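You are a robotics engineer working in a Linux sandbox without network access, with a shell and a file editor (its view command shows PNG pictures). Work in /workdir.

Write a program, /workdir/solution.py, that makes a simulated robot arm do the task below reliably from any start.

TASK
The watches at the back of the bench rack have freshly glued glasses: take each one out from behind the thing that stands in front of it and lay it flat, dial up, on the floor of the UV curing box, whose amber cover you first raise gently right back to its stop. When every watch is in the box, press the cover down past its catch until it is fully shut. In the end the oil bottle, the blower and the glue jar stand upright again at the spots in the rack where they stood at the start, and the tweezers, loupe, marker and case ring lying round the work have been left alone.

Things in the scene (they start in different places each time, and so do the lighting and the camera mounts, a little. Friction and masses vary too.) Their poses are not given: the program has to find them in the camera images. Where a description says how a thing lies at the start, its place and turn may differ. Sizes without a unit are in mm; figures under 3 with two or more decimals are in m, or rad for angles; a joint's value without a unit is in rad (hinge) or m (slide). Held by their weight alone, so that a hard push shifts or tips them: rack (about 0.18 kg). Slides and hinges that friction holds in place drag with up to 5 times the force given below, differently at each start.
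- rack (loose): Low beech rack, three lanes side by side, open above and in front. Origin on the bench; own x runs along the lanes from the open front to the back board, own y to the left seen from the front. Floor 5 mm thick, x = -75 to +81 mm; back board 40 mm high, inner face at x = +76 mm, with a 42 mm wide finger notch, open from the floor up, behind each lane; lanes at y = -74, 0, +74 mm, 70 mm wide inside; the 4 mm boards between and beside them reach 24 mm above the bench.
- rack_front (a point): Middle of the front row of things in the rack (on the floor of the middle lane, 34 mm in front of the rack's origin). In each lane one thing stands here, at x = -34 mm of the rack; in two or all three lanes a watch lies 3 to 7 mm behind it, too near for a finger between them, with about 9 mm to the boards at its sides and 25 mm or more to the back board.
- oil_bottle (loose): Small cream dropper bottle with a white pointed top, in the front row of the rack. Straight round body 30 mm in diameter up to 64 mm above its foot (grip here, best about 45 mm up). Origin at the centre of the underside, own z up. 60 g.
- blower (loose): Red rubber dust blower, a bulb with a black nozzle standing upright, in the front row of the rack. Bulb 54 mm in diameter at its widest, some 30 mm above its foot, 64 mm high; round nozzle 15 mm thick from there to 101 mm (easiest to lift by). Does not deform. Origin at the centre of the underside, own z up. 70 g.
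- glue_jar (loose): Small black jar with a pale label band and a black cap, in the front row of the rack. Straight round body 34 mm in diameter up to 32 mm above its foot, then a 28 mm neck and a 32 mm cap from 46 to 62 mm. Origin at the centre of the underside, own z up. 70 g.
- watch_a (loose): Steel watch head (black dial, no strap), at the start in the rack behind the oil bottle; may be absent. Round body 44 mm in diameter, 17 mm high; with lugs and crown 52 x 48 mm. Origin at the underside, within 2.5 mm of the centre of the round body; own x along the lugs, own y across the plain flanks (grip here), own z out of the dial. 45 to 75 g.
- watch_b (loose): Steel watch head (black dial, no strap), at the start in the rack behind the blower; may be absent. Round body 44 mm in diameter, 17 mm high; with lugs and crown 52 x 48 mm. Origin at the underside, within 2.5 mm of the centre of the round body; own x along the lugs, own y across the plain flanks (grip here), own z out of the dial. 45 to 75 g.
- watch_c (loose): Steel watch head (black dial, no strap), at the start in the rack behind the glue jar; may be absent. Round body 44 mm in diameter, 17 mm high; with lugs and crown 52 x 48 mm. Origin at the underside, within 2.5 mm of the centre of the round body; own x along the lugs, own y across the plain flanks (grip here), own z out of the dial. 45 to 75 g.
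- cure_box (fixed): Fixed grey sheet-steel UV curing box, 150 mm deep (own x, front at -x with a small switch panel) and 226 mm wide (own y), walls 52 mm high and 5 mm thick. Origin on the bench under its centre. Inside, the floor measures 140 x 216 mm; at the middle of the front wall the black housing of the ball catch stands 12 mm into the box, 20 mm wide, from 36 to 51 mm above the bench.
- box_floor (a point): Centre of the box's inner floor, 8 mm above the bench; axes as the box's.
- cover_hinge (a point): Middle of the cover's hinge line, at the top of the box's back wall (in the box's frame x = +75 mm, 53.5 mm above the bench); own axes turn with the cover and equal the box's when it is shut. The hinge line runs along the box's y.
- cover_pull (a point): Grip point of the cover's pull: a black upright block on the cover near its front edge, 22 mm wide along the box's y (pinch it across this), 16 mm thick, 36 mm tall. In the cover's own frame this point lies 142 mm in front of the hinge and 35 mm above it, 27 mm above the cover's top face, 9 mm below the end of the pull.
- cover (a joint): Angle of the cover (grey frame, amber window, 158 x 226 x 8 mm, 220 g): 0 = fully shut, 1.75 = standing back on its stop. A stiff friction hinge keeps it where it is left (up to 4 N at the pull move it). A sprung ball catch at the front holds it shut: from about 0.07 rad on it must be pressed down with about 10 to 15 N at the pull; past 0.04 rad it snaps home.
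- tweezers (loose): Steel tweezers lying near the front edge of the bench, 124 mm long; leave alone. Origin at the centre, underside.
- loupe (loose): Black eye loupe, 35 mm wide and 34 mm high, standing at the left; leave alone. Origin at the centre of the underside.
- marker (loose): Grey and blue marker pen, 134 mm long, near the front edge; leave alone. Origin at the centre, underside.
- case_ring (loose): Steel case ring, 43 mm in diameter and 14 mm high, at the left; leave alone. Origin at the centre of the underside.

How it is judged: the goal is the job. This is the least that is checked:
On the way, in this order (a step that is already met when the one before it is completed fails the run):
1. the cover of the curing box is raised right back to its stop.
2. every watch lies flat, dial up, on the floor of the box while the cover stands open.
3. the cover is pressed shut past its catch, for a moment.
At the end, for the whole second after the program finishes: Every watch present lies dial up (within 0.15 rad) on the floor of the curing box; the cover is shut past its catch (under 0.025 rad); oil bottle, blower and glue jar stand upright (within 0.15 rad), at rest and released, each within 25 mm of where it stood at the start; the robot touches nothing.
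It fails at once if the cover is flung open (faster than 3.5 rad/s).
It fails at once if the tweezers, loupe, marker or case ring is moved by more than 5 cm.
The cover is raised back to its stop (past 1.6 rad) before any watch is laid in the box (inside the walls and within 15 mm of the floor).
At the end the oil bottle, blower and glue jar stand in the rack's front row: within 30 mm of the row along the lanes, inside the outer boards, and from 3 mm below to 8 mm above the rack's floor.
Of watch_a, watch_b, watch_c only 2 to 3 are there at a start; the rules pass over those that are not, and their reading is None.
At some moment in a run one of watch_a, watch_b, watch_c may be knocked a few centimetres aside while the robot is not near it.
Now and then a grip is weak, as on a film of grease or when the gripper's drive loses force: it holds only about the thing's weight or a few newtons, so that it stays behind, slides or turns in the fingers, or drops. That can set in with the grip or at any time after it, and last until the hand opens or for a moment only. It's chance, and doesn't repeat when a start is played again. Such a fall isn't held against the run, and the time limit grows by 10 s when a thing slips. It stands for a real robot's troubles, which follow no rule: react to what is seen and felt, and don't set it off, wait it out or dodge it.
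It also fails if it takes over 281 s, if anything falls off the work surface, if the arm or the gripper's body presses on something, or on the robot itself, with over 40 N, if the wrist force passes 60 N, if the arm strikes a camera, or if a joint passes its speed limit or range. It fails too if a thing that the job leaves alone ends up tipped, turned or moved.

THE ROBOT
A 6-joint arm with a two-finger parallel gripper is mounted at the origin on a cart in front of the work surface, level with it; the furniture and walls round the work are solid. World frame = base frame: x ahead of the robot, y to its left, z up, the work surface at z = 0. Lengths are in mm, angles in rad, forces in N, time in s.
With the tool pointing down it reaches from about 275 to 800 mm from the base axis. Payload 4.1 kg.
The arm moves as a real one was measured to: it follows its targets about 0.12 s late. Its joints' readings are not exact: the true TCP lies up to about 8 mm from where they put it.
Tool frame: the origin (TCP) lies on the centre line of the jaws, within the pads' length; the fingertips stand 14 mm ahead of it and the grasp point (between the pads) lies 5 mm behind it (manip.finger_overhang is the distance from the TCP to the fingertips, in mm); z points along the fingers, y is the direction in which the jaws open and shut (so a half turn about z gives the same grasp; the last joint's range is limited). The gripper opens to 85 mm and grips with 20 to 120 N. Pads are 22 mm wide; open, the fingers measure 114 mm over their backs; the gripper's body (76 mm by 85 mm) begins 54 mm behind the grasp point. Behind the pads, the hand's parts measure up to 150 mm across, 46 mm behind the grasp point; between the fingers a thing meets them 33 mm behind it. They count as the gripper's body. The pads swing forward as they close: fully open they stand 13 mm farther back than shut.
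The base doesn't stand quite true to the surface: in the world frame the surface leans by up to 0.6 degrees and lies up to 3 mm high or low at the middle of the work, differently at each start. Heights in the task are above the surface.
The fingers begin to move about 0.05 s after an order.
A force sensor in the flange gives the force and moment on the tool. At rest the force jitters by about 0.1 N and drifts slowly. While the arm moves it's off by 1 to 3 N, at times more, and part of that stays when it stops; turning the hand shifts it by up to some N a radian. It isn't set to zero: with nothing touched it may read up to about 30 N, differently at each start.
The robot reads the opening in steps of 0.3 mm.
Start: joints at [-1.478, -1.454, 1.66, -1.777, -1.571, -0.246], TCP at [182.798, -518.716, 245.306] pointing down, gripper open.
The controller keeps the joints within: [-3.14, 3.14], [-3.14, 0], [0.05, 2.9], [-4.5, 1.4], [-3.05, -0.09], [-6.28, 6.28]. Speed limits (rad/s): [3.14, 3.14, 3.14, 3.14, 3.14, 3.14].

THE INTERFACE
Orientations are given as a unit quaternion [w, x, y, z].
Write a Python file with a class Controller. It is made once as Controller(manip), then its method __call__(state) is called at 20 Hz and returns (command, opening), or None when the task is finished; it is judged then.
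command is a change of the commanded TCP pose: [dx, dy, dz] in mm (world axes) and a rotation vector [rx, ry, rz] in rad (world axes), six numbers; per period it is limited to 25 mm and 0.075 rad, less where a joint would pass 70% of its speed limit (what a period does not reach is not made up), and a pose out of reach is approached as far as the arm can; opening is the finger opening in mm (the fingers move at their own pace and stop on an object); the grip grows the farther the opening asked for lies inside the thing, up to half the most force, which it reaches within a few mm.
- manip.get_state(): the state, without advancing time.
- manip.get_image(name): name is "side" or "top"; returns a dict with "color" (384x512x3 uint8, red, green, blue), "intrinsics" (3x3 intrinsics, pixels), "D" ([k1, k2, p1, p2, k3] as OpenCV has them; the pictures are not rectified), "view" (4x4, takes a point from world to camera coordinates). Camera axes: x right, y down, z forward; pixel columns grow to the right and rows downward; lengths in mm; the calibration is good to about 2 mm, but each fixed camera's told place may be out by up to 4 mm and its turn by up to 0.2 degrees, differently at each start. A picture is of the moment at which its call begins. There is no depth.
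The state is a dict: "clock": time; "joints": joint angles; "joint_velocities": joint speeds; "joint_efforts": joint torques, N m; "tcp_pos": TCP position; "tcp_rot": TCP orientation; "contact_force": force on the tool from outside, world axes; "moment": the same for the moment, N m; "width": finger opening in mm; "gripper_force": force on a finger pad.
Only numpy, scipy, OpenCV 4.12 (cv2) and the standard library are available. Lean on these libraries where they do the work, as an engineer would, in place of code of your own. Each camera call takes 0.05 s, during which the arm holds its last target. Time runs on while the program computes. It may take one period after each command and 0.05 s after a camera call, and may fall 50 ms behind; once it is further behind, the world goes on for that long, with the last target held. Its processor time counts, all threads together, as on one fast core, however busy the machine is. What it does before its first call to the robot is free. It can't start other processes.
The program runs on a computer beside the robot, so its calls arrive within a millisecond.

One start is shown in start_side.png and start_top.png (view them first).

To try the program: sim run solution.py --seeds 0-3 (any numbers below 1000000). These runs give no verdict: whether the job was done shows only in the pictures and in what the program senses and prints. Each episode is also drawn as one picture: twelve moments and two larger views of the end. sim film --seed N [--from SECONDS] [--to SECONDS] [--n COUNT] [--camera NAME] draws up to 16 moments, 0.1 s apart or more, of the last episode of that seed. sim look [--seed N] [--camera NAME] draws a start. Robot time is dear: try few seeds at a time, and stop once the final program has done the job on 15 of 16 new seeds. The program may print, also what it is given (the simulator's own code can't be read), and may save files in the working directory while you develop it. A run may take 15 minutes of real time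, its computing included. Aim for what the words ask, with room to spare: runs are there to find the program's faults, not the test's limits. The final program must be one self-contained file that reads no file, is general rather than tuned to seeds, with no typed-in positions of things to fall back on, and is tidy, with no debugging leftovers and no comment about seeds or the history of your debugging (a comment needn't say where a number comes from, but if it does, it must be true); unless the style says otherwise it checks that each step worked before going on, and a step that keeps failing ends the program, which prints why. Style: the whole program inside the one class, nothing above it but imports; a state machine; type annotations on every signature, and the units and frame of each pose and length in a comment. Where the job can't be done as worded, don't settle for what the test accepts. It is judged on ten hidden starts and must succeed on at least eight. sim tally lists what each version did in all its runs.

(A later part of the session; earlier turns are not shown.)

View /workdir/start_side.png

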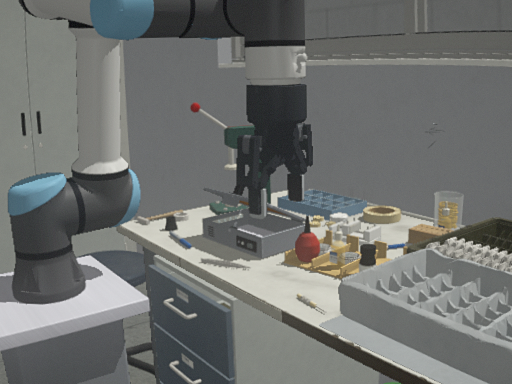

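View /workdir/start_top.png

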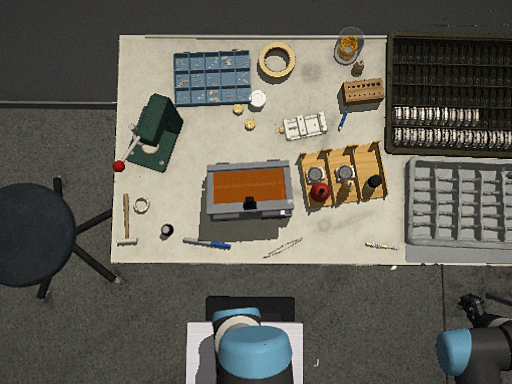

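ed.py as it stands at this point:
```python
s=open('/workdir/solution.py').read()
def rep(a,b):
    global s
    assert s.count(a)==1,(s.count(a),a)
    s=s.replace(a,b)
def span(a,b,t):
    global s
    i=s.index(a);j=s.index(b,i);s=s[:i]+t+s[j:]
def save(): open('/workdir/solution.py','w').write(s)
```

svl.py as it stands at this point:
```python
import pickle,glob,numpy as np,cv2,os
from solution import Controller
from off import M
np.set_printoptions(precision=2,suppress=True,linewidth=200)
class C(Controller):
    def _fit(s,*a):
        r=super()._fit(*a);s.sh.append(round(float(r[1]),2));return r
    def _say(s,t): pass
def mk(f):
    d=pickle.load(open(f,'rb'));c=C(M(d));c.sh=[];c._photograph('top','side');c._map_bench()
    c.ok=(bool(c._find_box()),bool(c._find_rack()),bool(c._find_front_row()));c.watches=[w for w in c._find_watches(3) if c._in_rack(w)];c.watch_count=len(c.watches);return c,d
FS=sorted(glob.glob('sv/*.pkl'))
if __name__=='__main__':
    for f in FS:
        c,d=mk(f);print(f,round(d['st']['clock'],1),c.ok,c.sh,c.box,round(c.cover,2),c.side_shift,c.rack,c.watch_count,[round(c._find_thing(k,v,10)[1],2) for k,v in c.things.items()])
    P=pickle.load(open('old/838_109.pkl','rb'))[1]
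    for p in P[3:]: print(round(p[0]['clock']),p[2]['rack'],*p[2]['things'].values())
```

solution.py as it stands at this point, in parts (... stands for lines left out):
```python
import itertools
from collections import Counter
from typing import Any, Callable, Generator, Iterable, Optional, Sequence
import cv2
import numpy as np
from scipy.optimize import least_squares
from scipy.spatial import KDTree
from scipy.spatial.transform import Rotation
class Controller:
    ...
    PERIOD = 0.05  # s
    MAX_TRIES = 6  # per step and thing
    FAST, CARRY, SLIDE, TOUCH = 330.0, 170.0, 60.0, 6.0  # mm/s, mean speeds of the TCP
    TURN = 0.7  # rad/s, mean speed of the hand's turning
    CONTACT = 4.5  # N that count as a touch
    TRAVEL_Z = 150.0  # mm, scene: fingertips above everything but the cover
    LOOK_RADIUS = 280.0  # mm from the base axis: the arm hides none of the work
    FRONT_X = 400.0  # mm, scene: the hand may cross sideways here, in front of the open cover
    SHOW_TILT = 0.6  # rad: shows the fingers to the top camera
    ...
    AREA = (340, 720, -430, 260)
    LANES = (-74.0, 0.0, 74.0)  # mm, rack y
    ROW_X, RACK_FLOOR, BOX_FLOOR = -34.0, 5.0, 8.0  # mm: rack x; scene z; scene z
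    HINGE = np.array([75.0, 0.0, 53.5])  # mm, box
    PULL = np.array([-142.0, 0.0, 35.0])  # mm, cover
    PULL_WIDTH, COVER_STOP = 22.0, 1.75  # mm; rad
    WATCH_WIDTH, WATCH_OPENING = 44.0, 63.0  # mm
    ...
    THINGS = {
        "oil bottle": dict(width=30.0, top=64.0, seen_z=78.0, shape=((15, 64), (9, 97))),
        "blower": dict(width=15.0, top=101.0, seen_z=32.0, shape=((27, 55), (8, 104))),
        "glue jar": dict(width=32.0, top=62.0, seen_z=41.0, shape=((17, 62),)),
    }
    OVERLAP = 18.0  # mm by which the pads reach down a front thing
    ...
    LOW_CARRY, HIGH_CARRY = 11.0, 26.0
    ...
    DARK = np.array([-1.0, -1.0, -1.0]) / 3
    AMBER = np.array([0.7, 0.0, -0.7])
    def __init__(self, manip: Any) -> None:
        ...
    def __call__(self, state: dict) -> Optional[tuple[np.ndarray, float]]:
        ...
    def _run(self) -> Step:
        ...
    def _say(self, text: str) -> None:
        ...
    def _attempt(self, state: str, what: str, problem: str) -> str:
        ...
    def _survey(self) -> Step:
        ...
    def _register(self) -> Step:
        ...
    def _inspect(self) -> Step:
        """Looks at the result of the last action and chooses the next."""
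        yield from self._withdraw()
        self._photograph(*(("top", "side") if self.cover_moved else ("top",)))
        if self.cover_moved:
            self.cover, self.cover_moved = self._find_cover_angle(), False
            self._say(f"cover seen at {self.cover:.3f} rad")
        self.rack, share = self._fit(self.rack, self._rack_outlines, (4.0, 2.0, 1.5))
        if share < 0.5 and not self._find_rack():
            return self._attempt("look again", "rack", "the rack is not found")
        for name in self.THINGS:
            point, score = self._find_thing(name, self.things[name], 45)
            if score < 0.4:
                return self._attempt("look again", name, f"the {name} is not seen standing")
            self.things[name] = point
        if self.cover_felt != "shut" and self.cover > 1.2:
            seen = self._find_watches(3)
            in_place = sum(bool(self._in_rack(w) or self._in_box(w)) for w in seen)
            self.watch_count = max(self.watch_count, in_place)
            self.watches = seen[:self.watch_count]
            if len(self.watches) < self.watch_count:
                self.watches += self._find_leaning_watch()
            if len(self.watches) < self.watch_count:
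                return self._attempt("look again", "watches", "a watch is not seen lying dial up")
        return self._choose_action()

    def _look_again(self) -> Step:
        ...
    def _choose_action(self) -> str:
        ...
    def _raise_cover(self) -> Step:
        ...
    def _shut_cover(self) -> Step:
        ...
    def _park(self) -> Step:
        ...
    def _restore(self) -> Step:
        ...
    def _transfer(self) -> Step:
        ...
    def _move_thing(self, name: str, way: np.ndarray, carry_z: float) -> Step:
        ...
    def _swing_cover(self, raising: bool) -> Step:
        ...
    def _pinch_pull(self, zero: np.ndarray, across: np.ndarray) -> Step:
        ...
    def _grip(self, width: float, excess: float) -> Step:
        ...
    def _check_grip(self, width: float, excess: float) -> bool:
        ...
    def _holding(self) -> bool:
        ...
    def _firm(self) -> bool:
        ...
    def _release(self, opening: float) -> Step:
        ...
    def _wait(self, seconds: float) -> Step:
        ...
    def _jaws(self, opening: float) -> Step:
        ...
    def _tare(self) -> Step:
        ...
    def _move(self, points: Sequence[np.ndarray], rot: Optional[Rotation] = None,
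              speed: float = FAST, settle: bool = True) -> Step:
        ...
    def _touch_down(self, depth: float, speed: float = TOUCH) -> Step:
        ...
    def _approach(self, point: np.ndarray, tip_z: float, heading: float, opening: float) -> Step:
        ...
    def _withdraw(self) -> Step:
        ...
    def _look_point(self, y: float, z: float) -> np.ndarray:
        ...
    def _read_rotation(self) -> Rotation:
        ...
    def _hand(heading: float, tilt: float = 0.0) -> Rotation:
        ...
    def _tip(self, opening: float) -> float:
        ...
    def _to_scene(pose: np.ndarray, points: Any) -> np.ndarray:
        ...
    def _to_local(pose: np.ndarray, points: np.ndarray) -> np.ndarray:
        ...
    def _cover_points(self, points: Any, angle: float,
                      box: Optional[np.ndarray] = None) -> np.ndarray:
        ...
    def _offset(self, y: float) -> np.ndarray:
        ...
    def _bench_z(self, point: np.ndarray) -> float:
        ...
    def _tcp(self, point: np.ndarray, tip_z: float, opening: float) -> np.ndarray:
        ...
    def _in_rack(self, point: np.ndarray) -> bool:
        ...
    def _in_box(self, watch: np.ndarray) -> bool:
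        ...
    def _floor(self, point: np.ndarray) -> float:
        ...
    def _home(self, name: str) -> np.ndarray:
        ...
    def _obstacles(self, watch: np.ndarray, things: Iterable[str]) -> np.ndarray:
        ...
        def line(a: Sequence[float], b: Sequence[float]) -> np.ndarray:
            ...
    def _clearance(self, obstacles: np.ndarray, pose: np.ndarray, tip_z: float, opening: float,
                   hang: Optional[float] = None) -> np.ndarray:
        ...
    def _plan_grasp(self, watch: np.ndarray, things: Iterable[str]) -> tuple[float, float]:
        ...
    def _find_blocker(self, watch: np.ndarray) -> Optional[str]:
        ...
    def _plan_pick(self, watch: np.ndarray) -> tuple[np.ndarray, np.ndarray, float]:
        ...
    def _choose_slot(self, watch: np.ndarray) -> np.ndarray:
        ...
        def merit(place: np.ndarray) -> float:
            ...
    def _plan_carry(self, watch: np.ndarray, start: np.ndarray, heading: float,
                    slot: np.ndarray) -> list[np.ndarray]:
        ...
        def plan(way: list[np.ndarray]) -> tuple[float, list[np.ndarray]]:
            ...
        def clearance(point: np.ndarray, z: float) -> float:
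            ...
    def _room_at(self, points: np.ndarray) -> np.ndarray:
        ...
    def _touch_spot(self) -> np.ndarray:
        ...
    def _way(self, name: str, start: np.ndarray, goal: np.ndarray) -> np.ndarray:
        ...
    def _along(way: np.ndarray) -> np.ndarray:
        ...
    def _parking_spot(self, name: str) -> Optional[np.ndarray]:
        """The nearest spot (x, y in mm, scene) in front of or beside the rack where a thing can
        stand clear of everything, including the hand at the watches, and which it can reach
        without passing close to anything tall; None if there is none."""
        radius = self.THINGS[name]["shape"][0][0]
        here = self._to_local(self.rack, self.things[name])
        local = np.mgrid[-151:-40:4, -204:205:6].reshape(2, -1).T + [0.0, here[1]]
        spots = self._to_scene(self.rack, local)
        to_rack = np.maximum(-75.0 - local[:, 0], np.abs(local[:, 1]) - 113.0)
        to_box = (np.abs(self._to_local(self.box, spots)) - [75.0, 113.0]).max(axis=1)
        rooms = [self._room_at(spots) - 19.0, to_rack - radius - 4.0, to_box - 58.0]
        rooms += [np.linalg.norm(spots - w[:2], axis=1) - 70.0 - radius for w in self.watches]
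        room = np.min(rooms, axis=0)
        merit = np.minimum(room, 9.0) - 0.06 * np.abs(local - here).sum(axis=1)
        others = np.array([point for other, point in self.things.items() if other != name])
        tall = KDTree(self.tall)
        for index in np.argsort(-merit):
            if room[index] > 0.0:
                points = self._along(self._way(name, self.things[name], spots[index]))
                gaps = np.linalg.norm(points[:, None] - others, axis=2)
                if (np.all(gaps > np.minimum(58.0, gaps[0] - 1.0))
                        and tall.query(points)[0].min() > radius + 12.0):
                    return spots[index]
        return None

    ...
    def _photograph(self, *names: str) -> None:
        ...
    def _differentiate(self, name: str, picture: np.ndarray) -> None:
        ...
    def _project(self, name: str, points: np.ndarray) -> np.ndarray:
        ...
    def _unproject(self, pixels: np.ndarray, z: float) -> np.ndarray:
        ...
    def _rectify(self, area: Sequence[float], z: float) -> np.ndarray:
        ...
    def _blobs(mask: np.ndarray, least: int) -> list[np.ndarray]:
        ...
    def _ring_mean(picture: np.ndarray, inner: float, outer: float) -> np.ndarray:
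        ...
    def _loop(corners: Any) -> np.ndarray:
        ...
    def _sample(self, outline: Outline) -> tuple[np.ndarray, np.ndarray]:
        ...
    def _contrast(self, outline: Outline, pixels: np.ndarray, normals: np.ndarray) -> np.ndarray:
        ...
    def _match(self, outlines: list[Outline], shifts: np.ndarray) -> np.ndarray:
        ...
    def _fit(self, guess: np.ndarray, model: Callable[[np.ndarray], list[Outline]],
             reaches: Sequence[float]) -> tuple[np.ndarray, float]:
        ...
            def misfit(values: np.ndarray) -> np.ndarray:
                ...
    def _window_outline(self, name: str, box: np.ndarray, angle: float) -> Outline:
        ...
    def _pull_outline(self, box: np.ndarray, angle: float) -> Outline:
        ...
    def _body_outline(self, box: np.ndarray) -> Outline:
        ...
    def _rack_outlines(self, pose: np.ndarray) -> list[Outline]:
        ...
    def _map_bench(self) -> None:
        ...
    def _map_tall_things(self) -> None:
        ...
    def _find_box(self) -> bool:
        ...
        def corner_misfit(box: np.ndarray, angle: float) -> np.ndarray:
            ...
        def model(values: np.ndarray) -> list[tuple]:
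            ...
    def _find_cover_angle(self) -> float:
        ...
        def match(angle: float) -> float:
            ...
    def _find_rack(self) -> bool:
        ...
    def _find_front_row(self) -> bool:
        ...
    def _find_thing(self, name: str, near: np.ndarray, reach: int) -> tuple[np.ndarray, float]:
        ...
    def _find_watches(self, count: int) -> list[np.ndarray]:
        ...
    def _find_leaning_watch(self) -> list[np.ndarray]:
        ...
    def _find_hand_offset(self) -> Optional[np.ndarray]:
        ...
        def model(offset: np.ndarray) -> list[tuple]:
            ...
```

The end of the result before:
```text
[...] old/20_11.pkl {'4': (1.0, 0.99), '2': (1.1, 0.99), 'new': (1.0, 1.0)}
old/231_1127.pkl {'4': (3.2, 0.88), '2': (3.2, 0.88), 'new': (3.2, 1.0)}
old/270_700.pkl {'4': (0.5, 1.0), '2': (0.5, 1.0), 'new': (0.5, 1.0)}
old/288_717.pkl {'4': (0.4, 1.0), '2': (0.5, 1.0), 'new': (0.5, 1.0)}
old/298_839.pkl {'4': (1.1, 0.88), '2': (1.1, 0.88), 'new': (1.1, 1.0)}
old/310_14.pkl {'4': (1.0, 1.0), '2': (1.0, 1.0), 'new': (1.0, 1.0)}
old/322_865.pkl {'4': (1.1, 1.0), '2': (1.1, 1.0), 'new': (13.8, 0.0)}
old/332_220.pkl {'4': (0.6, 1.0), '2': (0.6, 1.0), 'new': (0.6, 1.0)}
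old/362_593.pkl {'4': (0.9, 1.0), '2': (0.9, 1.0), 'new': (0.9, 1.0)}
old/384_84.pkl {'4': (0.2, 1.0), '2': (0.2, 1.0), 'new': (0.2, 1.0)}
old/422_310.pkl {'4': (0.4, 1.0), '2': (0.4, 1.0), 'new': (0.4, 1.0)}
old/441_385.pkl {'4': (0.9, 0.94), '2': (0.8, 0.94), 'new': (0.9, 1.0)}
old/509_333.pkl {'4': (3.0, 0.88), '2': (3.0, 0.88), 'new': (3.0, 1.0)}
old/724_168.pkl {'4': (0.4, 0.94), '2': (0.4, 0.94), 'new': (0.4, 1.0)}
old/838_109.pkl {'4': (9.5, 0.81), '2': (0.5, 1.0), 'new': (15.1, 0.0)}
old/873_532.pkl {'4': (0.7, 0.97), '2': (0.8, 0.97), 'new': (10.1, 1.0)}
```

```bash
cd /workdir; python3 - <<'E'
from ed import *
rep("self._fit(self.rack, self._rack_outlines, (4.0, 2.0, 1.5))\n        if share < 0.5 and","self._fit(self.rack, self._rack_outlines, (2.0, 1.5))\n        if share < 0.6 and")
save()
E
cat > pk.py <<'E'
from svl import *
import v10,time
T=[];worst=0
for f in FS:
    c,d=mk(f)
    if d['st']['clock']>3: continue
    c._map_tall_things();c.cover=1.75;c.cover_felt='open'
    o=np.clip(c._rectify(c.AREA,17)*190,0,255).astype(np.uint8);px=lambda p:(np.array([720,260])-p)[...,::-1].astype(np.int32)
    for p in c.tall: cv2.circle(o,px(p),1,(255,0,255),-1)
    loupe=c.tall[(c.tall[:,1]>130)&(c.tall[:,0]<480)];log=[];show=False
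    for it in range(14):
        t=time.time();a=c._choose_action();worst=max(worst,time.time()-t)
        if a=='park':
            n=c.subject;r=c.THINGS[n]['shape'][0][0]
            wo=c._way(n,c.things[n],v10.Controller._parking_spot(c,n));w=c._way(n,c.things[n],c._parking_spot(n))
            g=[np.linalg.norm(c._along(x)[:,None]-loupe,axis=2).min()-r if len(loupe) else 999 for x in(wo,w)]
            log.append(f'{n[:3]} {g[0]:.0f}->{g[1]:.0f} room {c._room_at(w[-1:])[0]:.0f}');show|=g[0]<25 or len(w)>2
            cv2.polylines(o,[px(wo)],False,(255,0,0),1);cv2.polylines(o,[px(w)],False,(0,150,0),2);cv2.circle(o,px(w[-1]),r,(0,150,0),2)
            c.things[n]=w[-1];c.order.remove(n);c.order.insert(0,n)
        elif a=='transfer': c.subject[:2]=c._choose_slot(c.subject)
        elif a=='restore': c.things[c.subject]=c._home(c.subject);log.append('R')
        else: break
    print(f,len(loupe),log,a)
    if show: T.append(o[110:,:640])
print(worst,len(T));T=T[:15]
while len(T)%3:T.append(T[0]*0)
cv2.imwrite('z.png',np.vstack([np.hstack(T[i:i+3]) for i in range(0,len(T),3)])[...,::-1])
E
python3 pk.py
```

View /workdir/z.png

```text
sv/102_9.pkl 112 ['oil 322->322 room 32', 'R', 'blo 343->343 room 32', 'glu 461->461 room 29', 'R', 'R'] shut cover
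sv/1055_230.pkl 188 ['oil 239->239 room 28', 'blo 289->289 room 28', 'glu 386->386 room 39', 'R', 'R', 'R'] shut cover
sv/1083_319.pkl 124 ['glu 244->244 room 33', 'blo 160->160 room 39', 'oil 117->117 room 31', 'R', 'R', 'R'] shut cover
sv/111_856.pkl 97 ['oil 295->295 room 29', 'blo 207->207 room 40', 'glu 141->141 room 32', 'R', 'R', 'R'] shut cover
sv/11_42.pkl 111 ['oil 413->413 room 30', 'blo 472->472 room 38', 'R', 'R'] shut cover
sv/121_346.pkl 114 ['oil 206->206 room 28', 'glu 133->133 room 31', 'blo 50->50 room 44', 'R', 'R', 'R'] shut cover
sv/142_533.pkl 134 ['glu 236->236 room 29', 'oil 164->164 room 28', 'R', 'R'] shut cover
sv/144_296.pkl 147 ['glu 119->119 room 29', 'R', 'blo 36->36 room 29', 'R'] shut cover
sv/172_211.pkl 130 ['oil 200->200 room 29', 'glu 129->129 room 38', 'blo 43->43 room 40', 'R', 'R', 'R'] shut cover
sv/184_563.pkl 91 ['oil 292->292 room 31', 'blo 349->349 room 31', 'R', 'glu 431->431 room 35', 'R', 'R'] shut cover
sv/199_646.pkl 102 ['blo 390->390 room 31', 'oil 482->482 room 30', 'R', 'R'] shut cover
sv/202_289.pkl 164 ['oil 266->266 room 29', 'blo 319->319 room 30', 'glu 405->405 room 31', 'R', 'R', 'R'] shut cover
sv/207_1443.pkl 104 ['glu 238->238 room 30', 'oil 167->167 room 31', 'blo 81->81 room 40', 'R', 'R', 'R'] shut cover
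sv/208_74.pkl 102 ['blo 218->218 room 28', 'glu 382->382 room 35', 'R', 'R'] shut cover
sv/24_920.pkl 93 ['blo 238->238 room 39', 'glu 99->99 room 30', 'R', 'R'] shut cover
sv/282_304.pkl 122 ['blo 150->150 room 39', 'glu 88->88 room 30', 'R', 'R'] shut cover
sv/289_384.pkl 120 ['glu 181->181 room 31', 'oil 115->115 room 28', 'R', 'R'] shut cover
sv/297_713.pkl 150 ['glu 272->272 room 45', 'oil 415->415 room 29', 'R', 'R'] shut cover
sv/32_475.pkl 123 ['glu 415->415 room 29', 'blo 484->484 room 45', 'R', 'R'] shut cover
sv/351_420.pkl 126 ['glu 397->397 room 30', 'R', 'blo 404->404 room 28', 'R'] shut cover
sv/358_321.pkl 361 ['glu 261->261 room 30', 'blo 328->328 room 29', 'oil 414->414 room 30', 'R', 'R', 'R'] shut cover
sv/364_162.pkl 134 ['glu 268->268 room 33', 'blo 331->331 room 28', 'R', 'R'] shut cover
sv/378_835.pkl 175 ['blo 285->285 room 29', 'oil 445->445 room 28', 'R', 'R'] shut cover
sv/386_1180.pkl 138 ['blo 250->250 room 34', 'oil 330->330 room 28', 'glu 407->407 room 28', 'R', 'R', 'R'] shut cover
sv/38_1040.pkl 220 ['glu 311->311 room 30', 'oil 397->397 room 31', 'R', 'R'] shut cover
sv/3_257.pkl 111 ['blo 214->214 room 51', 'glu 151->151 room 30', 'oil 80->80 room 29', 'R', 'R', 'R'] shut cover
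sv/422_99.pkl 113 ['glu 229->229 room 33', 'blo 149->149 room 42', 'R', 'R'] shut cover
sv/458_1353.pkl 141 ['oil 310->310 room 32', 'glu 381->381 room 30', 'R', 'blo 445->445 room 43', 'R', 'R'] shut cover
sv/466_188.pkl 101 ['blo 242->242 room 40', 'oil 185->185 room 31', 'R', 'R'] shut cover
sv/502_211.pkl 216 ['glu 245->245 room 30', 'blo 287->287 room 30', 'oil 373->373 room 30', 'R', 'R', 'R'] shut cover
sv/537_1462.pkl 109 ['oil 201->201 room 31', 'glu 122->122 room 36', 'blo -27->37 room 20', 'R', 'R', 'R'] shut cover
sv/546_627.pkl 113 ['blo 218->218 room 44', 'oil 155->155 room 43', 'glu 81->81 room 31', 'R', 'R', 'R'] shut cover
sv/565_57.pkl 116 ['oil 198->198 room 30', 'glu 124->124 room 26', 'R', 'blo -27->37 room 20', 'R', 'R'] shut cover
sv/566_46.pkl 108 ['oil 363->363 room 28', 'glu 512->512 room 31', 'R', 'R'] shut cover
sv/584_104.pkl 100 ['glu 185->185 room 33', 'blo 106->106 room 35', 'oil -7->46 room 23', 'R', 'R', 'R'] shut cover
sv/609_639.pkl 96 ['blo 187->187 room 41', 'oil 126->126 room 29', 'glu 51->51 room 31', 'R', 'R', 'R'] shut cover
sv/627_33.pkl 132 ['glu 146->146 room 41', 'oil 91->91 room 43', 'blo 29->29 room 43', 'R', 'R', 'R'] shut cover
sv/684_96.pkl 109 ['blo 132->132 room 40', 'glu 83->83 room 33', 'R', 'R'] shut cover
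sv/757_313.pkl 109 ['oil 173->173 room 31', 'blo 88->88 room 39', 'R', 'R'] shut cover
sv/872_227.pkl 109 ['oil 277->277 room 28', 'blo 191->191 room 49', 'glu 124->124 room 41', 'R', 'R', 'R'] shut cover
0.040651798248291016 14
```

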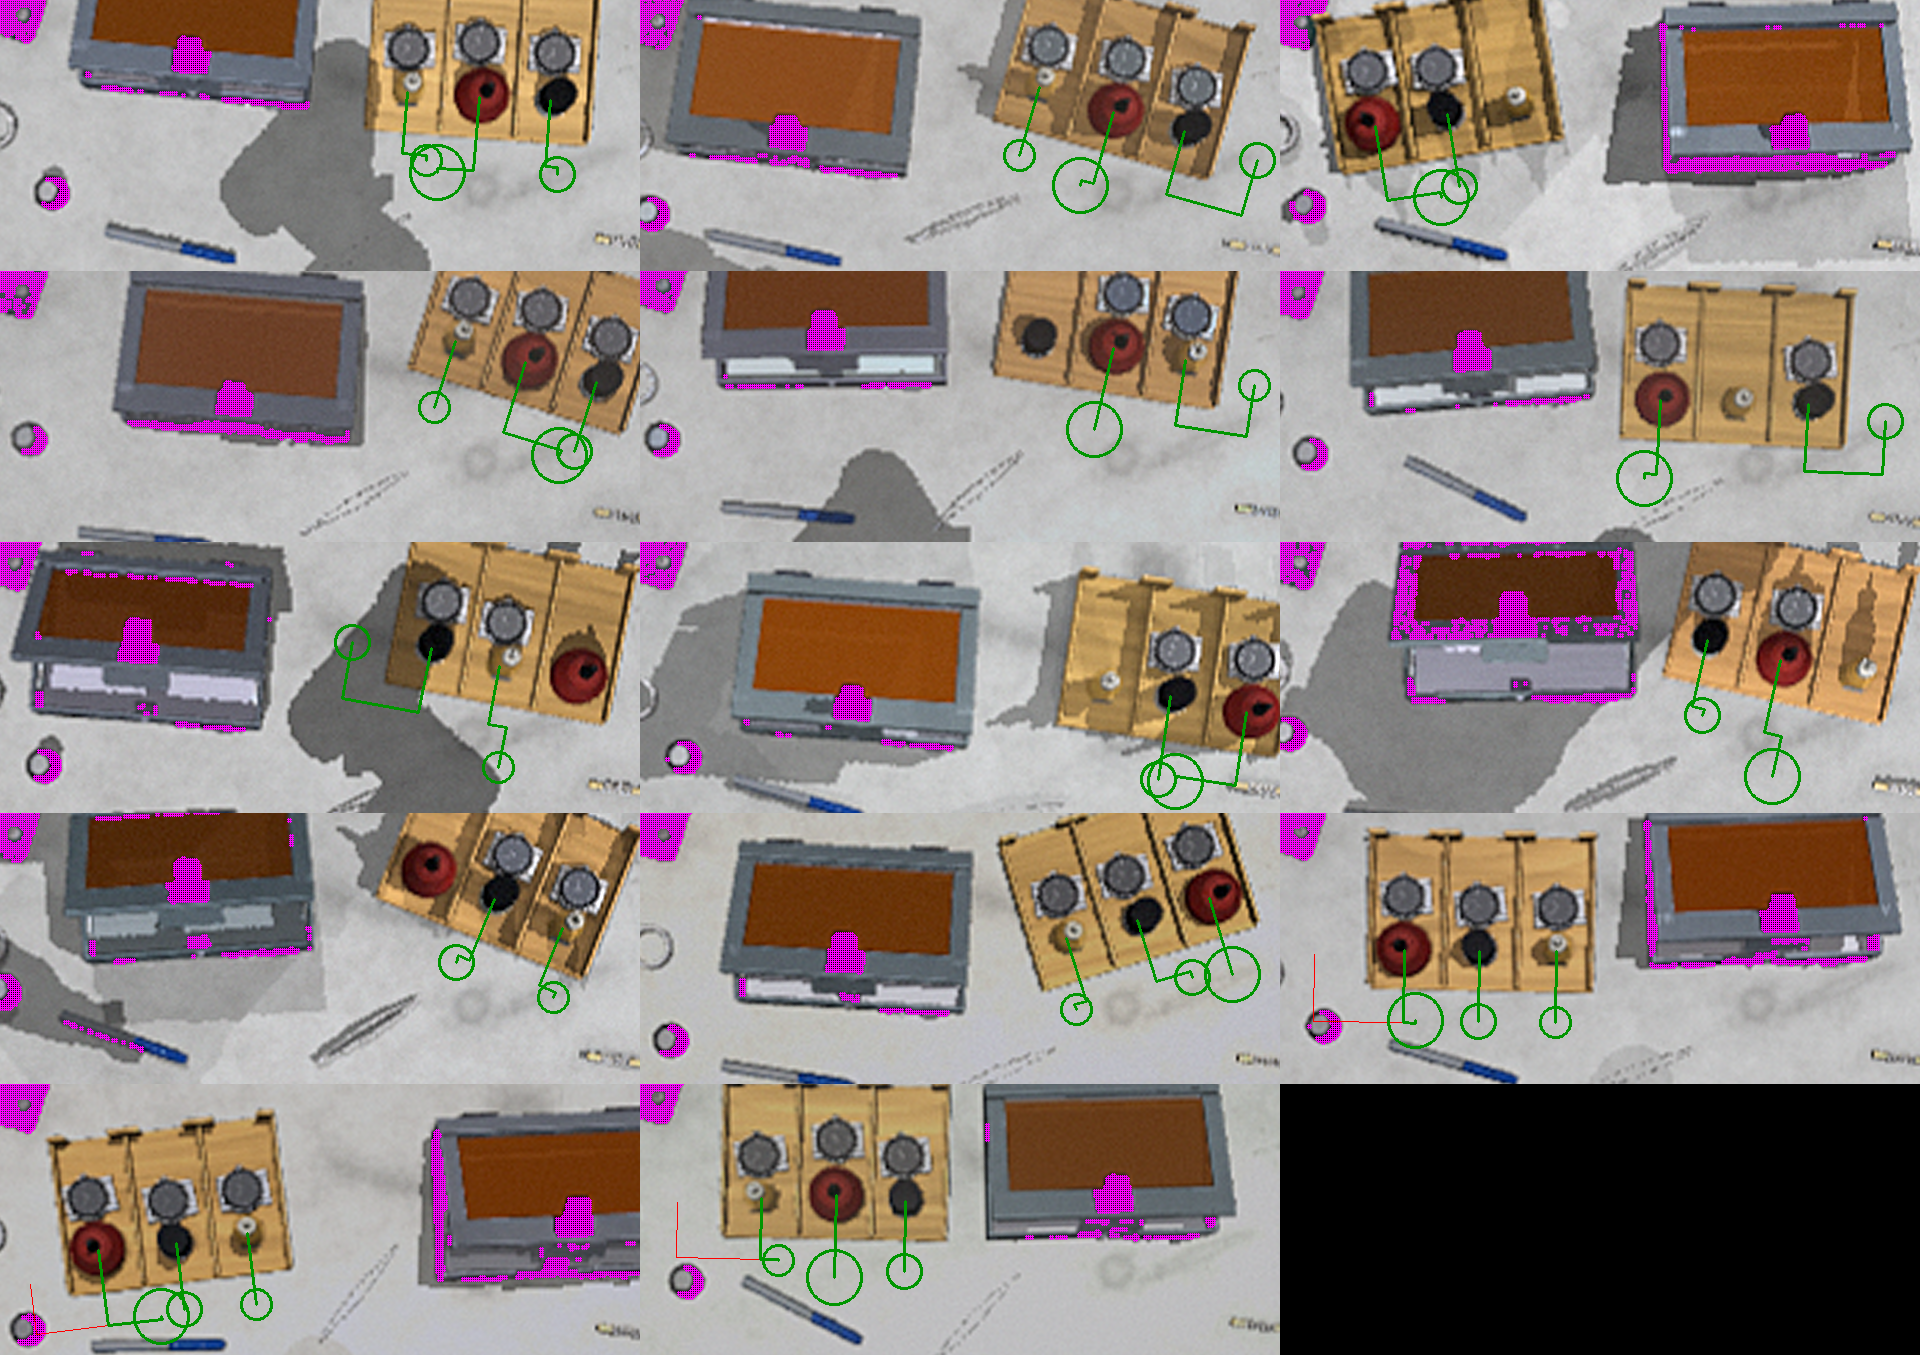

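```bash
cd /workdir; python3 - <<'E'
from ed import *
rep('''        rooms = [self._room_at(spots) - 19.0, to_rack - radius - 4.0, to_box - 58.0]
''','''        to_tools = self._room_at(spots) - max(19.0, radius - 2.0)
        rooms = [to_tools, to_rack - radius - 4.0, to_box - 58.0]
''')
save()
E
python3 pk.py | grep -e 537_ -e 565_ -e 584_ -e stopped; awk 'length>100' solution.py; sim run solution.py --seeds 101,113 > reg.txt; grep -v -e drawn -e printed reg.txt | sed 's/(forces smoothed.*limit)//'; sim tally | tail -1
```

```text
sv/537_1462.pkl 109 ['oil 201->201 room 31', 'glu 122->122 room 36', 'R', 'blo -27->37 room 34', 'R', 'R'] shut cover
sv/565_57.pkl 116 ['oil 198->198 room 30', 'glu 124->124 room 26', 'R', 'R', 'blo -27->37 room 36', 'R'] shut cover
sv/584_104.pkl 100 ['glu 185->185 room 33', 'blo 106->106 room 35', 'oil -7->46 room 23', 'R', 'R', 'R'] shut cover
seed 101: ran (185.74 s, 0.99 s of it while the program computed)
  peaks : {'wrist_N': 34.98, 'joint_speed': 0.44}
       2.6 s  3 watches, cover at 0.46 rad
      11.3 s  raise cover: cover
      29.0 s  cover seen at 1.750 rad
      29.0 s  park: oil bottle
      41.8 s  transfer: watch 1
      58.4 s  park: glue jar
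      69.6 s  transfer: watch 2
      86.5 s  restore: glue jar
      99.8 s  park: blower
     114.7 s  transfer: watch 3
     131.8 s  restore: blower
     146.0 s  restore: oil bottle
     159.1 s  shut cover: cover
     184.2 s  cover seen at -0.015 rad
     184.2 s  done: the watches are in the shut box and the front row is back in place
seed 113: ran (182.9 s, 0.7 s of it while the program computed)
  peaks : {'wrist_N': 31.45, 'joint_speed': 0.47}
       2.6 s  3 watches, cover at 0.44 rad
      10.3 s  raise cover: cover
      28.0 s  cover seen at 1.760 rad
      28.0 s  park: glue jar
      40.6 s  transfer: watch 1
      57.7 s  park: blower
      68.9 s  transfer: watch 2
      86.0 s  park: oil bottle
     100.5 s  transfer: watch 3
     117.6 s  restore: oil bottle
     131.2 s  restore: blower
     144.4 s  restore: glue jar
     157.5 s  shut cover: cover
     181.3 s  cover seen at -0.005 rad
     181.3 s  done: the watches are in the shut box and the front row is back in place
2 run
version 12, solution.py as it stands: 2 runs, on seeds 101,113; peak wrist force 35 N, highest fall 0 mm, largest shift of a thing to be left alone 2 mm
```

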